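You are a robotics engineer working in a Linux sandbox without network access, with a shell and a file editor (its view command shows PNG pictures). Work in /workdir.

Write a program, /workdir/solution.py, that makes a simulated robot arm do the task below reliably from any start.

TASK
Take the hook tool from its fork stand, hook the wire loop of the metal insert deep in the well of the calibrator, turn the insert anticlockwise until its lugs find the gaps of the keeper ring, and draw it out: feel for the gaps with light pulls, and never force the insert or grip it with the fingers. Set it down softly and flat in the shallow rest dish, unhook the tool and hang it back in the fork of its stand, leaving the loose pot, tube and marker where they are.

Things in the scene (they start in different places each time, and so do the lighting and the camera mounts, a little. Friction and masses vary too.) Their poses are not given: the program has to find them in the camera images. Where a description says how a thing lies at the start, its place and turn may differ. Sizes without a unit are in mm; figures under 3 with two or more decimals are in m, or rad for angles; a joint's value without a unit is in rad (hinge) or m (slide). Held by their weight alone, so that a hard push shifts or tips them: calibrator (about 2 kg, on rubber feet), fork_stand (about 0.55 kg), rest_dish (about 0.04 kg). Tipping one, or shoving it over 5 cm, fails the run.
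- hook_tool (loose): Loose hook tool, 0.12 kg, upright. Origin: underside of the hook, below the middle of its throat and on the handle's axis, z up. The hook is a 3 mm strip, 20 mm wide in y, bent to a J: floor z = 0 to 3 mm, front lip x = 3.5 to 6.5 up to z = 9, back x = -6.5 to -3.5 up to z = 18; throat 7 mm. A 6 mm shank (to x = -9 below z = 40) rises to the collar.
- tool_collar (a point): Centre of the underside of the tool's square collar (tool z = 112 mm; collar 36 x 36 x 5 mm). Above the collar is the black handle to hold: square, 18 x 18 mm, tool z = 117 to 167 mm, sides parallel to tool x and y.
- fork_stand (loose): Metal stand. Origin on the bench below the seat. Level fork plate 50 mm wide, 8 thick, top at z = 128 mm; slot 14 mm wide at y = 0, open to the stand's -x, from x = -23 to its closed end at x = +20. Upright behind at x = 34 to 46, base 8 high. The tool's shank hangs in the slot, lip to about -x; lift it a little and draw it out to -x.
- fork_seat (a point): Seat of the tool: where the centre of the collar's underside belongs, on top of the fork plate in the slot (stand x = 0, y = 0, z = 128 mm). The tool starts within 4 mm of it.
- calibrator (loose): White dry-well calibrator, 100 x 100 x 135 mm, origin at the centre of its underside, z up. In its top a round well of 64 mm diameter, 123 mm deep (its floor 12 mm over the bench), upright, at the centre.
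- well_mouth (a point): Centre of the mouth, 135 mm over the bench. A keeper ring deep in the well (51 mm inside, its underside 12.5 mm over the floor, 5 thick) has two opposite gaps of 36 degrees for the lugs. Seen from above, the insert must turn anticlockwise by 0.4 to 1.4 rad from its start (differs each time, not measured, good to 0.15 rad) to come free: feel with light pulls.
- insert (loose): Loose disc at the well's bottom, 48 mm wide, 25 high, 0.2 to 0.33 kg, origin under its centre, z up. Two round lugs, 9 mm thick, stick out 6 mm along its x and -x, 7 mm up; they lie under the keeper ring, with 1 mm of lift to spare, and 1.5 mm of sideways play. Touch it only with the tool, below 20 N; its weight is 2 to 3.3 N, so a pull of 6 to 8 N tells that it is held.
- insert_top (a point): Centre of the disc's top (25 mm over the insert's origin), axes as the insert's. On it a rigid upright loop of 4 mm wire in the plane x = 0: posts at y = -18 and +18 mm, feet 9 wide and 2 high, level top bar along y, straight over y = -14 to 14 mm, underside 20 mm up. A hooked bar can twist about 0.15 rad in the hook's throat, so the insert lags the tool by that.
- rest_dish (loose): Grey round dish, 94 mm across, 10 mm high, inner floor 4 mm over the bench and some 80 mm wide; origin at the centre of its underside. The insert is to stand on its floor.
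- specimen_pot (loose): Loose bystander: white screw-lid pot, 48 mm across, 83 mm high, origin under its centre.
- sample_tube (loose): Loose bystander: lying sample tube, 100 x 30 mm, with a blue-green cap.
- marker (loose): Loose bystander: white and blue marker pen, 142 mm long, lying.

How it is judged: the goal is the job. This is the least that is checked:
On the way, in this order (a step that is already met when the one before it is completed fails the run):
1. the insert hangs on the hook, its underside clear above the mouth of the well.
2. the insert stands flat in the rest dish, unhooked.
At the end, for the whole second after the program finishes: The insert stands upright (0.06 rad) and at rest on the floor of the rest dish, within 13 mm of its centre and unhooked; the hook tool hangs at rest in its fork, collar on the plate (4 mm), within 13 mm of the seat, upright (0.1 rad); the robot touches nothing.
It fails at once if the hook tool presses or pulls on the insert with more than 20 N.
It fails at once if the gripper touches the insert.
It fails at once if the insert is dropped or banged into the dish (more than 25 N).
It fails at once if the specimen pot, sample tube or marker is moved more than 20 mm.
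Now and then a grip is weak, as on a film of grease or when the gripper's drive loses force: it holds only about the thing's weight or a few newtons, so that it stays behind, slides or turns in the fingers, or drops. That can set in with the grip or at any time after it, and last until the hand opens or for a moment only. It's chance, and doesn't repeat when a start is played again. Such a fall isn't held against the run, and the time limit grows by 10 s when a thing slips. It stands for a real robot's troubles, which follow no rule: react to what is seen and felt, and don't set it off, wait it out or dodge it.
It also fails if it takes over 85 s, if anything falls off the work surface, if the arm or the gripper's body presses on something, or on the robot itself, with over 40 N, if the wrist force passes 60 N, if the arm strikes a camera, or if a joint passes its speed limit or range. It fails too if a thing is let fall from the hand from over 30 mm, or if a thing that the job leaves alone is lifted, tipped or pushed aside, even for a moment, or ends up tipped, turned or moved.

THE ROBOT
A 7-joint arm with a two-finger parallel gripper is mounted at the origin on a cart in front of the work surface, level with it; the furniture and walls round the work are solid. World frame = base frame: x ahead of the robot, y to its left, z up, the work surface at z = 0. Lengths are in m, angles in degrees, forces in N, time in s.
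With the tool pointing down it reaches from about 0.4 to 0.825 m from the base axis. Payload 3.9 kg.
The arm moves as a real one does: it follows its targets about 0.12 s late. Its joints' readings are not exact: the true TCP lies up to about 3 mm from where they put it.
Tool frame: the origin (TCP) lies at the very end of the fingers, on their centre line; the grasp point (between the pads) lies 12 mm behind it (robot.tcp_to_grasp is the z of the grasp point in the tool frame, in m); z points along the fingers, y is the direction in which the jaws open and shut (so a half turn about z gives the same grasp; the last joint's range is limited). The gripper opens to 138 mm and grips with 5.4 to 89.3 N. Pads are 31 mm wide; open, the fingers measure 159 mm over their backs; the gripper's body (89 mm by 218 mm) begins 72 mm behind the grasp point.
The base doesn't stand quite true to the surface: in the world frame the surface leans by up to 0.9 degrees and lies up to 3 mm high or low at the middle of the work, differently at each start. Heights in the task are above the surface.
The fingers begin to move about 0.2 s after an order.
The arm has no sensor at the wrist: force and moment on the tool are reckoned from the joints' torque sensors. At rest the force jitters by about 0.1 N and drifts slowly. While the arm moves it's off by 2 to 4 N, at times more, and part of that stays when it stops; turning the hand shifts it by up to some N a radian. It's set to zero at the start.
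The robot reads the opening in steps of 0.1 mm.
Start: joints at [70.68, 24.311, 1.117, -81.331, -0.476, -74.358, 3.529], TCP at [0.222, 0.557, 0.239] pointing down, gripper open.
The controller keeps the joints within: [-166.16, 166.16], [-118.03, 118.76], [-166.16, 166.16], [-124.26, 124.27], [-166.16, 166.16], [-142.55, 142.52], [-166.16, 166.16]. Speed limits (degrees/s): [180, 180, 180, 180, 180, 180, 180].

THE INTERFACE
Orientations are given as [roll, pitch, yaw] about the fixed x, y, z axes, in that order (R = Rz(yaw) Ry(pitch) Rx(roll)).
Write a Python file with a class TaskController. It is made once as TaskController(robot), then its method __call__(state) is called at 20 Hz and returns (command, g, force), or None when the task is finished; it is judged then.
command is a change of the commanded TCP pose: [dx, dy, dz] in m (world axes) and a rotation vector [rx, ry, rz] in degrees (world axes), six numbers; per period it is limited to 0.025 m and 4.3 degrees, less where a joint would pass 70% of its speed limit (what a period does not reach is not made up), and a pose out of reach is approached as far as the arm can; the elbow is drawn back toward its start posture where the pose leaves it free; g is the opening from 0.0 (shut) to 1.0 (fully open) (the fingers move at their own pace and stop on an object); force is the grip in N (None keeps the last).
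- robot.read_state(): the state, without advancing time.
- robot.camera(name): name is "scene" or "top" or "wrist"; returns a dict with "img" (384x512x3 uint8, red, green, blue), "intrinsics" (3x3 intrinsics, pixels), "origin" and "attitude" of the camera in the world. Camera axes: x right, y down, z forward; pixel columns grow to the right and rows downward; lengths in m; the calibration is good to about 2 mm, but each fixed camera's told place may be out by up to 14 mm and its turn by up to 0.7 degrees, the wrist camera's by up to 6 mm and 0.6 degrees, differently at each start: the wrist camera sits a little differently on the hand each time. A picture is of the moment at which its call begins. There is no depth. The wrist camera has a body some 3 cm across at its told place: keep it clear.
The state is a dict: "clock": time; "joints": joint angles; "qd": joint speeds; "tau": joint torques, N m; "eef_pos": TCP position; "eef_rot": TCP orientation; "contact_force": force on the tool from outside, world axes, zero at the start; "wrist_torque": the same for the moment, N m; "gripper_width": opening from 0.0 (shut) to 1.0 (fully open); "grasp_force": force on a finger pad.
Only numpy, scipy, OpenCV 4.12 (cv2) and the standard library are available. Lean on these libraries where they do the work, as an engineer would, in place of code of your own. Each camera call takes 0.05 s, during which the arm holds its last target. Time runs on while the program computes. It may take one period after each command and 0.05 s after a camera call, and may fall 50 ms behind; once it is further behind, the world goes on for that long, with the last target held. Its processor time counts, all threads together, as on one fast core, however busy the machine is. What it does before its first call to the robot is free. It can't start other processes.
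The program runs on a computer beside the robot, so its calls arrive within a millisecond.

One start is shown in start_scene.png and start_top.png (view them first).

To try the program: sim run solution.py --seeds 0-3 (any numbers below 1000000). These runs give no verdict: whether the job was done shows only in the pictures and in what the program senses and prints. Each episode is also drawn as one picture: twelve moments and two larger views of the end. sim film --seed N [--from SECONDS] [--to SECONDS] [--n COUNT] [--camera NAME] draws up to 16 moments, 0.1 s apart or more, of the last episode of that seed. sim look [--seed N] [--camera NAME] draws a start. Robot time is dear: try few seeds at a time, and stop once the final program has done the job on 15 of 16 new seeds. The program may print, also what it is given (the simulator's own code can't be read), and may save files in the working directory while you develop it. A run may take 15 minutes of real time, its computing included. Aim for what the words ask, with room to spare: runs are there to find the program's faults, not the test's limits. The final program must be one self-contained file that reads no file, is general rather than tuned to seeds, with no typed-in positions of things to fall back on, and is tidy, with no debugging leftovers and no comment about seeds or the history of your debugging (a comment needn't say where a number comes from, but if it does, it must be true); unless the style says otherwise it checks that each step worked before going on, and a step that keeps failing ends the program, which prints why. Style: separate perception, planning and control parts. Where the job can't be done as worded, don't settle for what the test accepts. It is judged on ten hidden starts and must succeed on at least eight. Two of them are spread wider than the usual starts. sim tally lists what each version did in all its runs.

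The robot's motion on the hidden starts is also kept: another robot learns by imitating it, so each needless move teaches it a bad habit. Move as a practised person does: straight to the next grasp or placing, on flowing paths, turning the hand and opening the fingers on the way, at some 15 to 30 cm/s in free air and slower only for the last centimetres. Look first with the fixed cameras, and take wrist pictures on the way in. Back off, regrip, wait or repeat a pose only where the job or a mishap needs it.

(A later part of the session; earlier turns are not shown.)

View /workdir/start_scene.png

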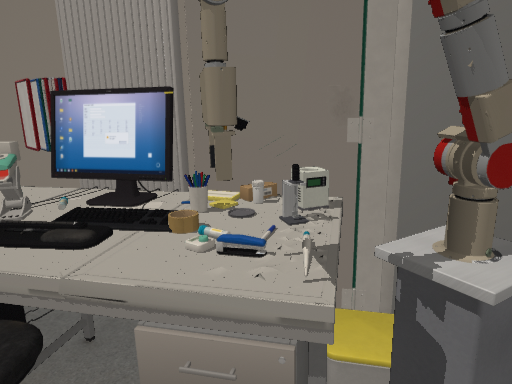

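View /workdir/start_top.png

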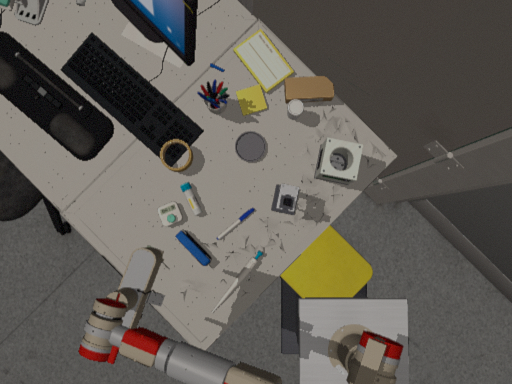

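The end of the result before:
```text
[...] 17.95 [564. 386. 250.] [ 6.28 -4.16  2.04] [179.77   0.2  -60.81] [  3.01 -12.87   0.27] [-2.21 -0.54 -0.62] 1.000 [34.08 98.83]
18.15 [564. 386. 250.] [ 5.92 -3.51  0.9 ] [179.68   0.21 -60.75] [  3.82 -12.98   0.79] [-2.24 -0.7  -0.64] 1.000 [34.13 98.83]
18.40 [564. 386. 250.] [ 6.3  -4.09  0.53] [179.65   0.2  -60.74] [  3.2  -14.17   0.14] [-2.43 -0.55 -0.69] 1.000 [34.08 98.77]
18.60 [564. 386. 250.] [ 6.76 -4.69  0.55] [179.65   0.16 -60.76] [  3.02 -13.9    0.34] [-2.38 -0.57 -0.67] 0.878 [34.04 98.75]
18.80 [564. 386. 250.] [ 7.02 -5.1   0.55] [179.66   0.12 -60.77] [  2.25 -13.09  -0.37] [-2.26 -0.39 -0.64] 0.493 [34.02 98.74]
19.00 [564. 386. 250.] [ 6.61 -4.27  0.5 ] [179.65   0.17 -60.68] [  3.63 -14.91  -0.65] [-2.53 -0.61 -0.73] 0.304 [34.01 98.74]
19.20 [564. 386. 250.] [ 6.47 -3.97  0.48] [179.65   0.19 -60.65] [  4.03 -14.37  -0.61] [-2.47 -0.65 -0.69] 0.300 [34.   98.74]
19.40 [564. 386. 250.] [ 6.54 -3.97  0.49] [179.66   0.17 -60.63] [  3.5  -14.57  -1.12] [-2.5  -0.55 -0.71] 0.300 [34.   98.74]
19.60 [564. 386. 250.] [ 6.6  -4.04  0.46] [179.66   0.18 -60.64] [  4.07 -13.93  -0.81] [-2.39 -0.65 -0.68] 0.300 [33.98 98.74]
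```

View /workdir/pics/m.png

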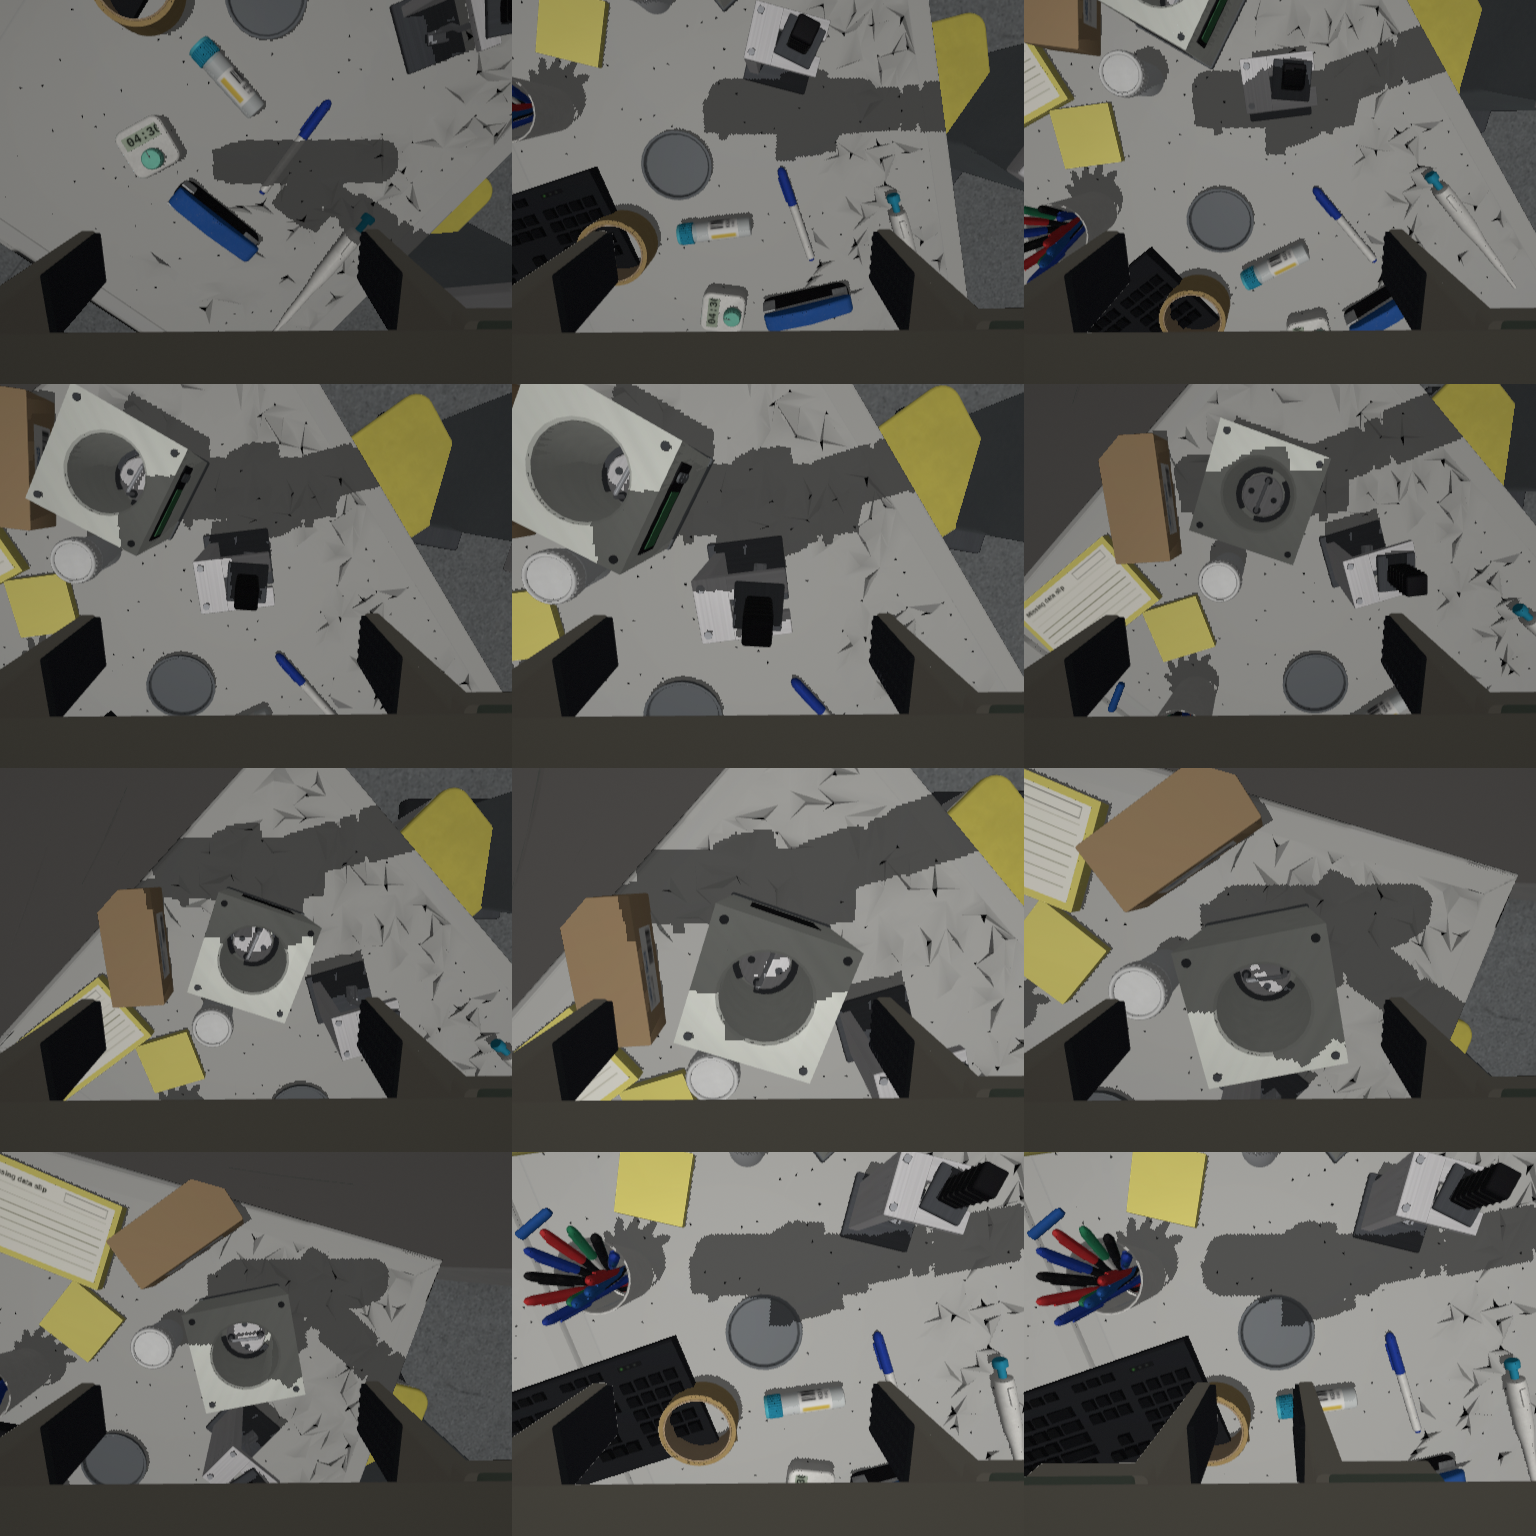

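```bash
cd /workdir; python3 -c "
import pickle,cv2,numpy as np
np.set_printoptions(precision=3,suppress=True,linewidth=200)
L,P=pickle.load(open('data/e1.pkl','rb'))
def c(i,u,v,r=64,g=.7):
    im=(255*(P[i]['img'][v-r:v+r,u-r:u+r]/255.)**g).astype('uint8')
    return cv2.resize(im,(600,600),interpolation=cv2.INTER_CUBIC)
t=[c(3,256,85),c(4,235,190),c(5,232,205),c(6,238,110,45),c(7,252,185,45),c(8,252,215),c(2,275,64),c(12,215,275,80),c(1,70,270)]
cv2.imwrite('pics/m.png',np.vstack([np.hstack(t[i*3:i*3+3]) for i in range(3)])[...,::-1])
F=np.array([s['contact_force'] for _,_,s in L]);T=np.array([s['wrist_torque'] for _,_,s in L])
for sl in (slice(0,None),slice(0,60),slice(60,240),slice(270,None)):
  A=np.c_[F,np.ones(len(F))][sl];x=np.linalg.lstsq(A,T[sl],rcond=None)[0];print(x.T,(A@x-T[sl]).std(0))
for _,q,s in L[-25:]: print(s['contact_force'],s['tau'],s['qd'])
"
```

View /workdir/pics/m.png

```text
[[-0.002  0.168  0.009 -0.057]
 [-0.171 -0.004 -0.04  -0.063]
 [-0.004  0.045  0.003 -0.032]] [0.044 0.033 0.034]
[[-0.006  0.167  0.014 -0.041]
 [-0.167 -0.008 -0.016 -0.049]
 [-0.013  0.044  0.    -0.028]] [0.049 0.033 0.053]
[[ 0.002  0.167 -0.006 -0.07 ]
 [-0.175  0.001 -0.04   0.007]
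 [ 0.006  0.043  0.    -0.043]] [0.031 0.032 0.02 ]
[[ 0.025  0.161  0.026 -0.243]
 [-0.158 -0.006 -0.037 -0.141]
 [ 0.003  0.046  0.002 -0.056]] [0.044 0.025 0.034]
[  2.89  -13.685   0.693] [  7.195 -23.501   8.366  21.348   2.073   1.242  -0.826] [-0.039  0.042 -0.122  0.013 -0.94  -0.06  -0.204]
[  3.015 -13.901   0.341] [  7.579 -23.83    8.831  21.542   2.223   1.252  -0.827] [-0.212 -0.011 -0.023  0.02  -0.437 -0.114 -0.007]
[  2.59  -13.329  -0.004] [  7.085 -23.958   8.935  21.609   1.978   1.237  -0.819] [-0.161  0.003  0.056  0.013 -0.208 -0.042  0.015]
[  2.511 -13.369  -0.201] [  6.811 -24.245   9.562  21.657   2.02    1.364  -0.847] [-0.099  0.022  0.04  -0.093 -0.039 -0.069  0.043]
[  2.154 -13.302  -0.4  ] [  6.672 -24.388   9.817  21.729   1.849   1.363  -0.788] [-0.094 -0.017 -0.004 -0.003 -0.131  0.021  0.084]
[  2.252 -13.087  -0.371] [  6.591 -24.432  10.452  21.683   1.88    1.392  -0.841] [-0.075 -0.019 -0.008 -0.021 -0.131  0.003  0.024]
[  2.644 -13.669  -0.391] [  7.257 -24.61    9.872  21.614   2.128   1.412  -0.751] [-0.151  0.009  0.719  0.015 -0.119  0.232 -0.477]
[  3.556 -14.104  -0.619] [  7.808 -24.867  10.393  21.453   2.316   1.201  -0.749] [ 0.082  0.012  0.709 -0.054  0.064 -0.121 -0.277]
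[  3.868 -14.459  -0.745] [  8.124 -25.087  10.629  21.572   2.578   1.303  -0.889] [-0.009  0.019  0.542  0.032 -0.028  0.037 -0.066]
[  3.632 -14.909  -0.645] [  8.249 -24.975  10.787  21.565   2.55    1.265  -0.818] [-0.075 -0.027  0.241 -0.079  0.02  -0.031 -0.026]
[  4.339 -14.976  -0.72 ] [  8.446 -25.199  10.959  21.249   2.612   1.273  -0.849] [ 0.019  0.013  0.214  0.035  0.038 -0.077 -0.051]
[  4.159 -14.702  -0.467] [  8.147 -25.073  10.696  21.102   2.52    1.188  -0.937] [ 0.059 -0.02   0.223  0.044  0.023  0.055 -0.017]
[  4.285 -14.606  -0.631] [  8.076 -25.388  10.885  21.048   2.493   1.214  -0.795] [-0.021  0.03   0.19  -0.053  0.027 -0.127 -0.018]
[  4.033 -14.367  -0.608] [  7.64  -25.358  10.529  20.979   2.146   1.235  -0.808] [-0.056  0.002  0.145  0.022 -0.001  0.065 -0.008]
[  4.064 -14.221  -0.591] [  7.47  -25.419  10.502  20.81    2.359   1.212  -0.811] [-0.001 -0.02   0.168 -0.027 -0.277  0.035 -0.205]
[  3.837 -14.212  -0.788] [  7.304 -25.702  10.523  20.959   2.341   1.2    -0.67 ] [-0.002 -0.042  0.061 -0.056 -0.132 -0.064 -0.134]
[  3.607 -14.375  -1.091] [  7.859 -25.994  10.438  21.076   2.347   1.371  -0.772] [-0.083  0.059  0.163  0.009  0.171  0.041 -0.058]
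[  3.499 -14.573  -1.124] [  7.819 -26.183  10.476  20.95    2.305   1.331  -0.803] [-0.207 -0.029  0.08  -0.006  0.04  -0.052  0.006]
[  3.76  -14.347  -0.977] [  8.004 -26.182  10.618  20.779   2.283   1.323  -0.792] [-0.173  0.009  0.014 -0.038  0.023  0.024 -0.017]
[  3.8   -14.19   -0.941] [  7.952 -26.243  10.412  20.606   2.346   1.17   -0.835] [-0.123  0.015  0.076 -0.038  0.038 -0.052  0.006]
[  3.937 -14.035  -0.902] [  7.821 -26.411  10.464  20.382   2.474   1.179  -0.677] [-0.121 -0.002  0.129  0.038 -0.013  0.035 -0.013]
[  4.072 -13.927  -0.807] [  7.895 -26.48   10.435  20.247   2.252   1.11   -0.718] [-0.071  0.01   0.143  0.032  0.018 -0.011  0.036]
[  4.03  -13.863  -0.633] [  7.727 -26.471  10.408  20.034   2.286   1.076  -0.744] [-0.024 -0.014  0.097  0.001 -0.032 -0.007 -0.044]
[  4.01  -13.988  -0.669] [  7.949 -26.542  10.473  19.889   2.149   1.197  -0.745] [-0.014 -0.018  0.075  0.015  0.021 -0.031 -0.035]
[  3.981 -13.894  -0.606] [  7.766 -26.763  10.321  19.743   2.179   1.115  -0.694] [-0.045 -0.01   0.106 -0.003 -0.025 -0.036  0.025]
```

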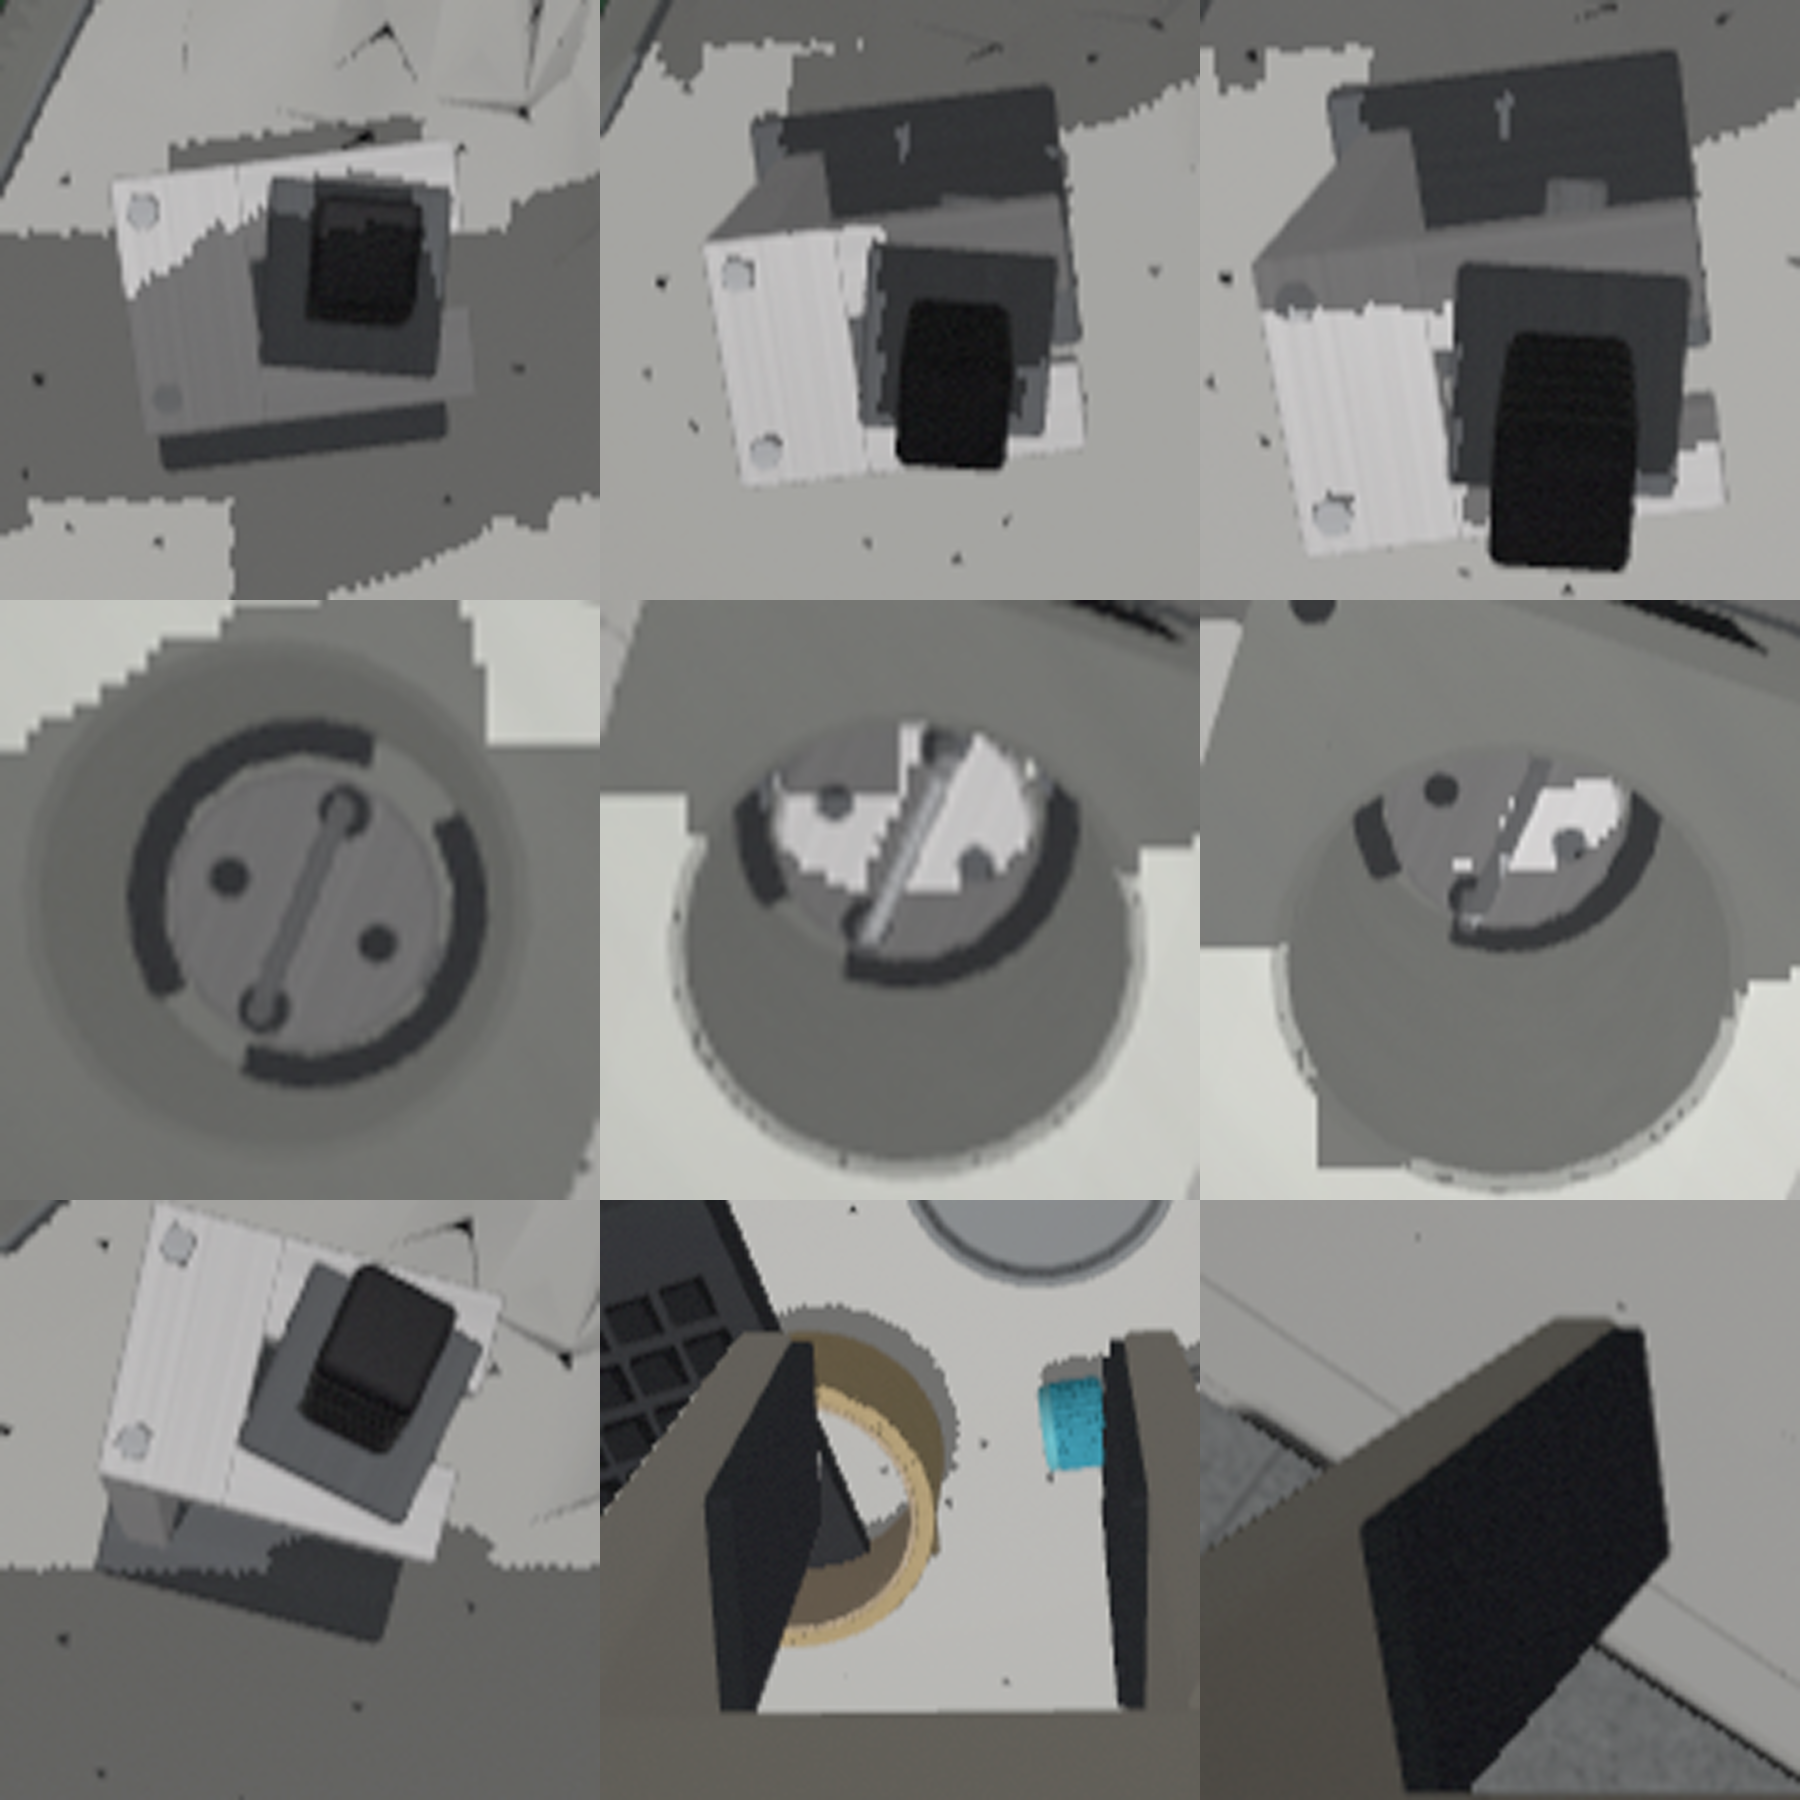

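```bash
cd /workdir; python3 -c "
import pickle,cv2,numpy as np
np.set_printoptions(precision=2,suppress=True,linewidth=220)
L,P=pickle.load(open('data/e1.pkl','rb'))
for _,q,s in L:
  t=s['clock']
  if t<.3 or 10.1<t<11.4 or 12.5<t<13.4 or 14<t<14.8: print('%.2f'%t,(s['eef_pos']-q[:3])*1e3-[6.4,-4,.5],s['joints'],s['qd'],s['tau'][:4])
"
```

```text
0.00 [-6.67  4.25 -0.56] [ 70.94  24.31   1.5  -81.35  -0.29 -74.15   3.44] [-0.05 -0.05 -0.06  0.07  0.    0.09  0.04] [ -0.85 -42.7   -1.01  19.39]
0.10 [-7.41  5.05 -0.69] [ 70.94  24.31   1.5  -81.34  -0.29 -74.15   3.44] [ 0.    0.03 -0.03  0.14  0.04 -0.16  0.04] [  0.84 -41.71  -1.13  19.54]
0.15 [-8.52  6.28 -0.74] [ 70.95  24.32   1.5  -81.3   -0.34 -74.18   3.52] [ 0.79  0.23 -0.15  1.5  -3.12 -2.09  4.76] [  1.91 -37.89  -4.22  19.66]
0.20 [-9.84  7.66 -0.52] [ 71.    24.31   1.47 -81.24  -0.46 -74.28   3.78] [ 1.07 -0.32 -1.26  0.75 -2.   -2.21  6.2 ] [  0.4  -39.15  -5.99  19.64]
0.25 [-11.24   8.83  -0.82] [ 71.01  24.31   1.35 -81.23  -0.48 -74.37   4.1 ] [-0.24  0.26 -3.75 -0.19 -0.51 -1.31  8.29] [ -1.79 -41.55  -6.46  19.54]
10.15 [-1.09  5.52  0.03] [ 14.25  29.34  -0.46 -67.47   0.47 -83.49 104.49] [-5.65 -0.12  1.01 -0.12 -0.54 -0.02 -4.46] [  6.57 -46.28   9.15   7.54]
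10.20 [-0.66  3.32  0.03] [ 13.99  29.33  -0.4  -67.48   0.45 -83.49 104.29] [-5.02 -0.11  1.19 -0.13 -0.56  0.02 -3.44] [  7.39 -47.7    9.72   9.13]
10.25 [-0.2   1.1   0.02] [ 13.75  29.32  -0.34 -67.48   0.42 -83.49 104.15] [-4.34 -0.09  1.3  -0.15 -0.64  0.02 -2.29] [  7.45 -47.23   9.91   8.61]
10.30 [ 0.14 -0.71  0.01] [ 13.55  29.31  -0.28 -67.49   0.38 -83.49 104.06] [-3.71 -0.13  1.44 -0.14 -0.65  0.04 -1.1 ] [  7.6  -47.11  10.03   8.19]
10.35 [ 0.41 -2.1   0.  ] [ 13.38  29.31  -0.21 -67.5    0.35 -83.49 104.03] [-3.08 -0.22  1.48 -0.24 -0.71  0.01 -0.24] [  7.5  -46.61  10.12   8.4 ]
10.40 [ 0.59 -3.14  0.  ] [ 13.24  29.29  -0.13 -67.52   0.32 -83.49 104.03] [-2.39 -0.26  1.51 -0.26 -0.61 -0.01 -0.02] [  6.83 -46.88   9.48   8.34]
10.45 [ 0.69 -3.86 -0.01] [ 13.14  29.28  -0.06 -67.53   0.28 -83.49 104.03] [-1.65 -0.25  1.5  -0.28 -0.67  0.02  0.05] [  6.71 -47.13   9.27   8.55]
10.50 [ 0.72 -4.08  0.  ] [ 13.08  29.27   0.01 -67.54   0.25 -83.49 104.03] [-0.98 -0.22  1.43 -0.28 -0.71 -0.   -0.06] [  6.93 -47.19   8.99   8.58]
10.55 [ 0.7  -3.94 -0.01] [ 13.05  29.26   0.09 -67.56   0.21 -83.49 104.03] [-0.29 -0.21  1.44 -0.27 -0.69  0.07  0.04] [  7.93 -47.05   9.28   8.47]
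10.60 [ 0.61 -3.5   0.01] [ 13.04  29.25   0.16 -67.57   0.18 -83.49 104.03] [ 0.19 -0.22  1.58 -0.26 -0.41  0.01 -0.  ] [  9.2  -46.72   9.73   8.27]
10.65 [ 0.45 -2.74 -0.03] [ 13.06  29.24   0.23 -67.58   0.15 -83.49 104.07] [ 0.59 -0.22  1.43 -0.26 -0.7  -0.08  0.85] [ 10.54 -46.78  10.34   8.14]
10.70 [ 0.3  -1.92 -0.02] [ 13.1   29.23   0.3  -67.6    0.12 -83.49 104.11] [ 0.9  -0.25  1.28 -0.28 -0.64  0.35  0.67] [ 10.89 -46.59  10.56   7.91]
10.75 [ 0.29 -0.93 -0.01] [ 13.15  29.22   0.36 -67.6    0.08 -83.46 104.14] [ 1.11 -0.19  1.32 -0.19 -0.72  0.35  0.7 ] [ 10.86 -46.52  10.8    8.24]
10.80 [ 0.06  0.17 -0.01] [ 13.21  29.21   0.43 -67.62   0.05 -83.46 104.17] [ 1.38 -0.16  1.21 -0.29 -0.62 -0.03  0.63] [ 10.41 -46.35  10.94   8.12]
10.85 [-0.16  1.42  0.5 ] [ 13.29  29.2    0.49 -67.63   0.02 -83.45 104.2 ] [ 1.58 -0.14  1.22 -0.23 -0.59 -0.01  0.58] [  9.29 -45.99  10.82   7.98]
10.95 [-0.75  4.23  1.97] [ 13.48  29.18   0.59 -67.65  -0.03 -83.46 104.25] [ 2.39 -0.11  0.71 -0.22 -0.44  0.05  0.35] [  8.68 -47.6   11.05   8.91]
11.00 [-1.09  5.88  4.17] [ 13.56  29.17   0.67 -67.67  -0.01 -83.44 104.26] [-0.25 -0.36  2.22 -1.    1.48  1.42  0.23] [  6.08 -47.17  10.01   8.67]
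11.05 [-0.83  5.56  6.76] [ 13.5   29.17   0.71 -67.75  -0.03 -83.33 104.28] [-2.43 -0.01  0.24 -2.35  0.07  2.91  0.77] [  7.16 -46.17  10.48   8.32]
11.10 [-0.56  3.73  9.37] [ 13.38  29.17   0.71 -67.92  -0.1  -83.15 104.3 ] [-2.39  0.   -0.04 -4.43 -1.33  4.56  0.39] [  8.59 -44.27  11.04   8.86]
11.15 [-0.35  2.43 11.97] [ 13.26  29.17   0.72 -68.18  -0.13 -82.86 104.31] [-2.    0.01  0.25 -6.01 -0.28  6.79  0.11] [  8.11 -41.01  10.59   8.47]
11.20 [-0.25  1.62 14.46] [ 13.18  29.17   0.73 -68.53  -0.13 -82.48 104.32] [-1.36  0.03  0.31 -7.72 -0.01  8.63  0.13] [  7.83 -37.28  10.27   8.47]
11.25 [-0.21  1.11 16.83] [ 13.12  29.17   0.75 -68.95  -0.13 -82.   104.32] [-0.93  0.02  0.23 -9.1   0.02 10.35  0.05] [  7.91 -31.64  10.76   8.25]
11.30 [-0.21  0.77 19.14] [ 13.08  29.17   0.76 -69.43  -0.13 -81.44 104.32] [ -0.65  -0.02   0.03 -10.22  -0.04  11.76   0.04] [  7.72 -25.43  10.55   8.03]
11.35 [-0.19  0.49 21.4 ] [ 13.06  29.17   0.75 -69.97  -0.13 -80.82 104.32] [ -0.3    0.14  -0.08 -11.02   0.05  12.97  -0.03] [  6.96 -20.25   9.89   8.09]
12.55 [ 0.14 -1.4  -0.11] [ 12.88  31.89   0.76 -77.72  -0.2  -70.7  104.36] [-0.47  0.04  0.03 -0.08 -0.7  -0.08  0.42] [  6.9  -24.34  10.87   7.51]
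12.60 [ 0.18 -1.64 -0.14] [ 12.85  31.89   0.79 -77.73  -0.24 -70.7  104.38] [-0.64  0.05  1.06 -0.07 -0.51  0.09  0.62] [  7.07 -24.92  10.11   7.38]
12.65 [ 0.18 -1.39 -0.22] [ 12.83  31.89   0.85 -77.73  -0.26 -70.7  104.39] [-0.25  0.03  1.29 -0.21 -0.12 -0.09  0.29] [  6.9  -25.34  10.04   7.42]
12.70 [ 0.09 -0.96 -0.27] [ 12.82  31.88   0.91 -77.74  -0.27 -70.7  104.41] [-0.2   0.    1.2  -0.02 -0.1   0.06  0.36] [  6.89 -25.85  10.29   7.62]
12.80 [ 0.01 -0.45 -0.45] [ 12.8   31.89   1.   -77.75  -0.3  -70.7  104.43] [-0.32 -0.08  0.74 -0.08 -0.6  -0.05 -0.17] [  6.94 -26.91  10.19   7.35]
12.85 [ 0.02 -0.39 -0.47] [ 12.77  31.88   1.05 -77.76  -0.33 -70.7  104.43] [-0.85 -0.03  1.63 -0.2  -0.93  0.02 -0.76] [  7.1  -27.73  10.44   7.28]
12.90 [ 0.03 -0.28 -0.6 ] [ 12.71  31.88   1.17 -77.77  -0.4  -70.7  104.08] [ -1.82  -0.     3.27  -0.58  -1.83   0.01 -10.81] [  7.5  -29.61  10.85   7.47]
12.95 [-0.02 -0.19 -0.97] [ 12.59  31.89   1.39 -77.81  -0.52 -70.7  103.31] [ -3.04  -0.02   5.22  -0.96  -3.02   0.04 -19.46] [  8.39 -32.06  11.72   7.34]
13.00 [-0.08 -0.14 -1.44] [ 12.41  31.89   1.69 -77.86  -0.69 -70.7  102.14] [ -4.18  -0.02   6.97  -1.19  -4.1   -0.04 -27.4 ] [  7.44 -34.23  11.09   6.84]
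13.05 [-0.13 -0.17 -2.05] [ 12.17  31.88   2.09 -77.93  -0.92 -70.7  100.57] [ -5.25   0.02   8.7   -1.53  -5.02   0.02 -35.27] [  7.82 -37.62  11.34   6.95]
13.10 [-0.19 -0.2  -2.76] [ 11.88  31.88   2.56 -78.01  -1.2  -70.7   98.62] [ -6.21  -0.01  10.28  -1.78  -5.93   0.02 -42.46] [  7.08 -41.13  10.72   7.17]
13.15 [-0.26 -0.19 -3.6 ] [ 11.55  31.89   3.11 -78.11  -1.51 -70.7   96.33] [ -7.04  -0.02  11.58  -2.03  -6.67   0.06 -48.79] [  7.39 -44.7   10.97   6.88]
13.20 [-0.28 -0.25 -4.49] [ 11.18  31.89   3.72 -78.21  -1.86 -70.69  93.75] [ -7.73  -0.04  12.61  -2.21  -7.28   0.33 -54.2 ] [  8.07 -47.85  11.72   6.93]
13.25 [-0.23 -0.23 -5.37] [ 10.78  31.88   4.37 -78.33  -2.23 -70.66  90.92] [ -8.31  -0.43  13.52  -2.46  -7.59  -0.32 -58.71] [  7.74 -49.99  11.35   7.98]
13.30 [-0.4  -0.25 -5.81] [ 10.36  31.83   5.06 -78.47  -2.62 -70.67  87.89] [ -8.59  -1.35  14.03  -2.41  -8.    -0.15 -62.35] [  8.18 -48.3   11.8    6.83]
13.35 [-0.28 -0.3  -5.91] [  9.92  31.76   5.77 -78.59  -3.03 -70.67  84.69] [ -8.77  -1.63  14.3   -2.48  -8.21  -0.01 -65.07] [  7.23 -47.24  10.9    6.07]
14.05 [-0.3  -0.39 -5.74] [  6.06  31.06  12.03 -79.8   -6.56 -70.67  49.37] [ 0.22 -0.65 -0.2  -0.06 -0.21 -0.13 -6.17] [  8.66 -48.27   4.45   5.06]
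14.10 [-0.25 -0.27 -5.12] [  6.08  31.01  12.02 -79.8   -6.56 -70.67  49.15] [ 1.2  -1.21 -1.25  0.25  1.03  0.42 -3.11] [  9.38 -47.8    2.46   6.21]
14.15 [-0.29 -0.25 -4.35] [  6.19  30.95  11.9  -79.79  -6.56 -70.67  49.04] [ 2.73 -1.43 -3.13 -0.16  0.36 -0.1  -1.44] [  8.91 -47.82   2.46   7.47]
14.20 [-0.53  0.   -3.68] [  6.32  30.88  11.73 -79.8   -6.46 -70.66  48.97] [ 2.47 -1.14 -3.72  0.08  2.34  0.14 -1.19] [  9.15 -47.6    2.71   8.65]
14.25 [-0.85 -0.13 -3.16] [  6.44  30.83  11.53 -79.8   -6.35 -70.67  48.92] [ 2.38 -0.91 -4.33 -0.02  2.29 -0.28 -0.96] [  9.05 -47.4    2.49   9.53]
14.30 [-1.07 -0.46 -2.72] [  6.56  30.79  11.31 -79.79  -6.24 -70.67  48.87] [ 2.41 -0.65 -4.26  0.11  2.2   0.07 -0.91] [  9.21 -47.91   2.76  11.2 ]
14.35 [-1.34 -0.61 -2.43] [  6.68  30.76  11.1  -79.8   -6.12 -70.67  48.82] [ 2.48 -0.52 -4.05 -0.1   2.23 -0.04 -0.99] [  9.21 -48.06   2.85  12.34]
14.40 [-1.63 -0.6  -2.29] [  6.81  30.74  10.91 -79.8   -6.02 -70.67  48.77] [ 2.49 -0.24 -3.77  0.01  2.06  0.07 -1.05] [  9.66 -47.85   3.27  13.73]
14.45 [-1.93 -0.65 -2.24] [  6.93  30.74  10.72 -79.8   -5.91 -70.67  48.72] [ 2.37 -0.11 -3.64  0.    2.   -0.02 -1.05] [  9.57 -47.81   3.13  15.5 ]
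14.50 [-2.17 -0.63 -2.21] [  7.05  30.73  10.54 -79.79  -5.82 -70.67  48.66] [ 2.29  0.04 -3.5  -0.    1.85 -0.04 -1.13] [  9.59 -47.66   2.93  16.8 ]
14.55 [-2.48 -0.66 -2.78] [  7.16  30.73  10.37 -79.8   -5.73 -70.67  48.61] [ 2.26  0.06 -3.38 -0.06  1.85 -0.04 -1.12] [  9.88 -47.37   3.18  19.16]
14.65 [-2.03 -0.45 -3.47] [  7.34  30.73  10.1  -79.68  -5.58 -70.69  48.52] [ 1.24 -0.17 -1.9   1.93  1.04  0.25 -0.66] [  9.64 -48.     3.03  18.75]
14.70 [-1.27 -0.26 -5.16] [  7.41  30.73   9.99 -79.58  -5.52 -70.67  48.48] [ 1.41  0.21 -2.21  2.09  1.25 -0.35 -0.91] [  9.33 -48.64   2.74  18.82]
14.75 [-0.63 -0.13 -7.69] [  7.48  30.74   9.87 -79.47  -5.45 -70.68  48.44] [ 1.6  -0.06 -2.49  2.6   1.53 -0.25 -1.08] [  9.56 -50.95   2.93  19.55]
```

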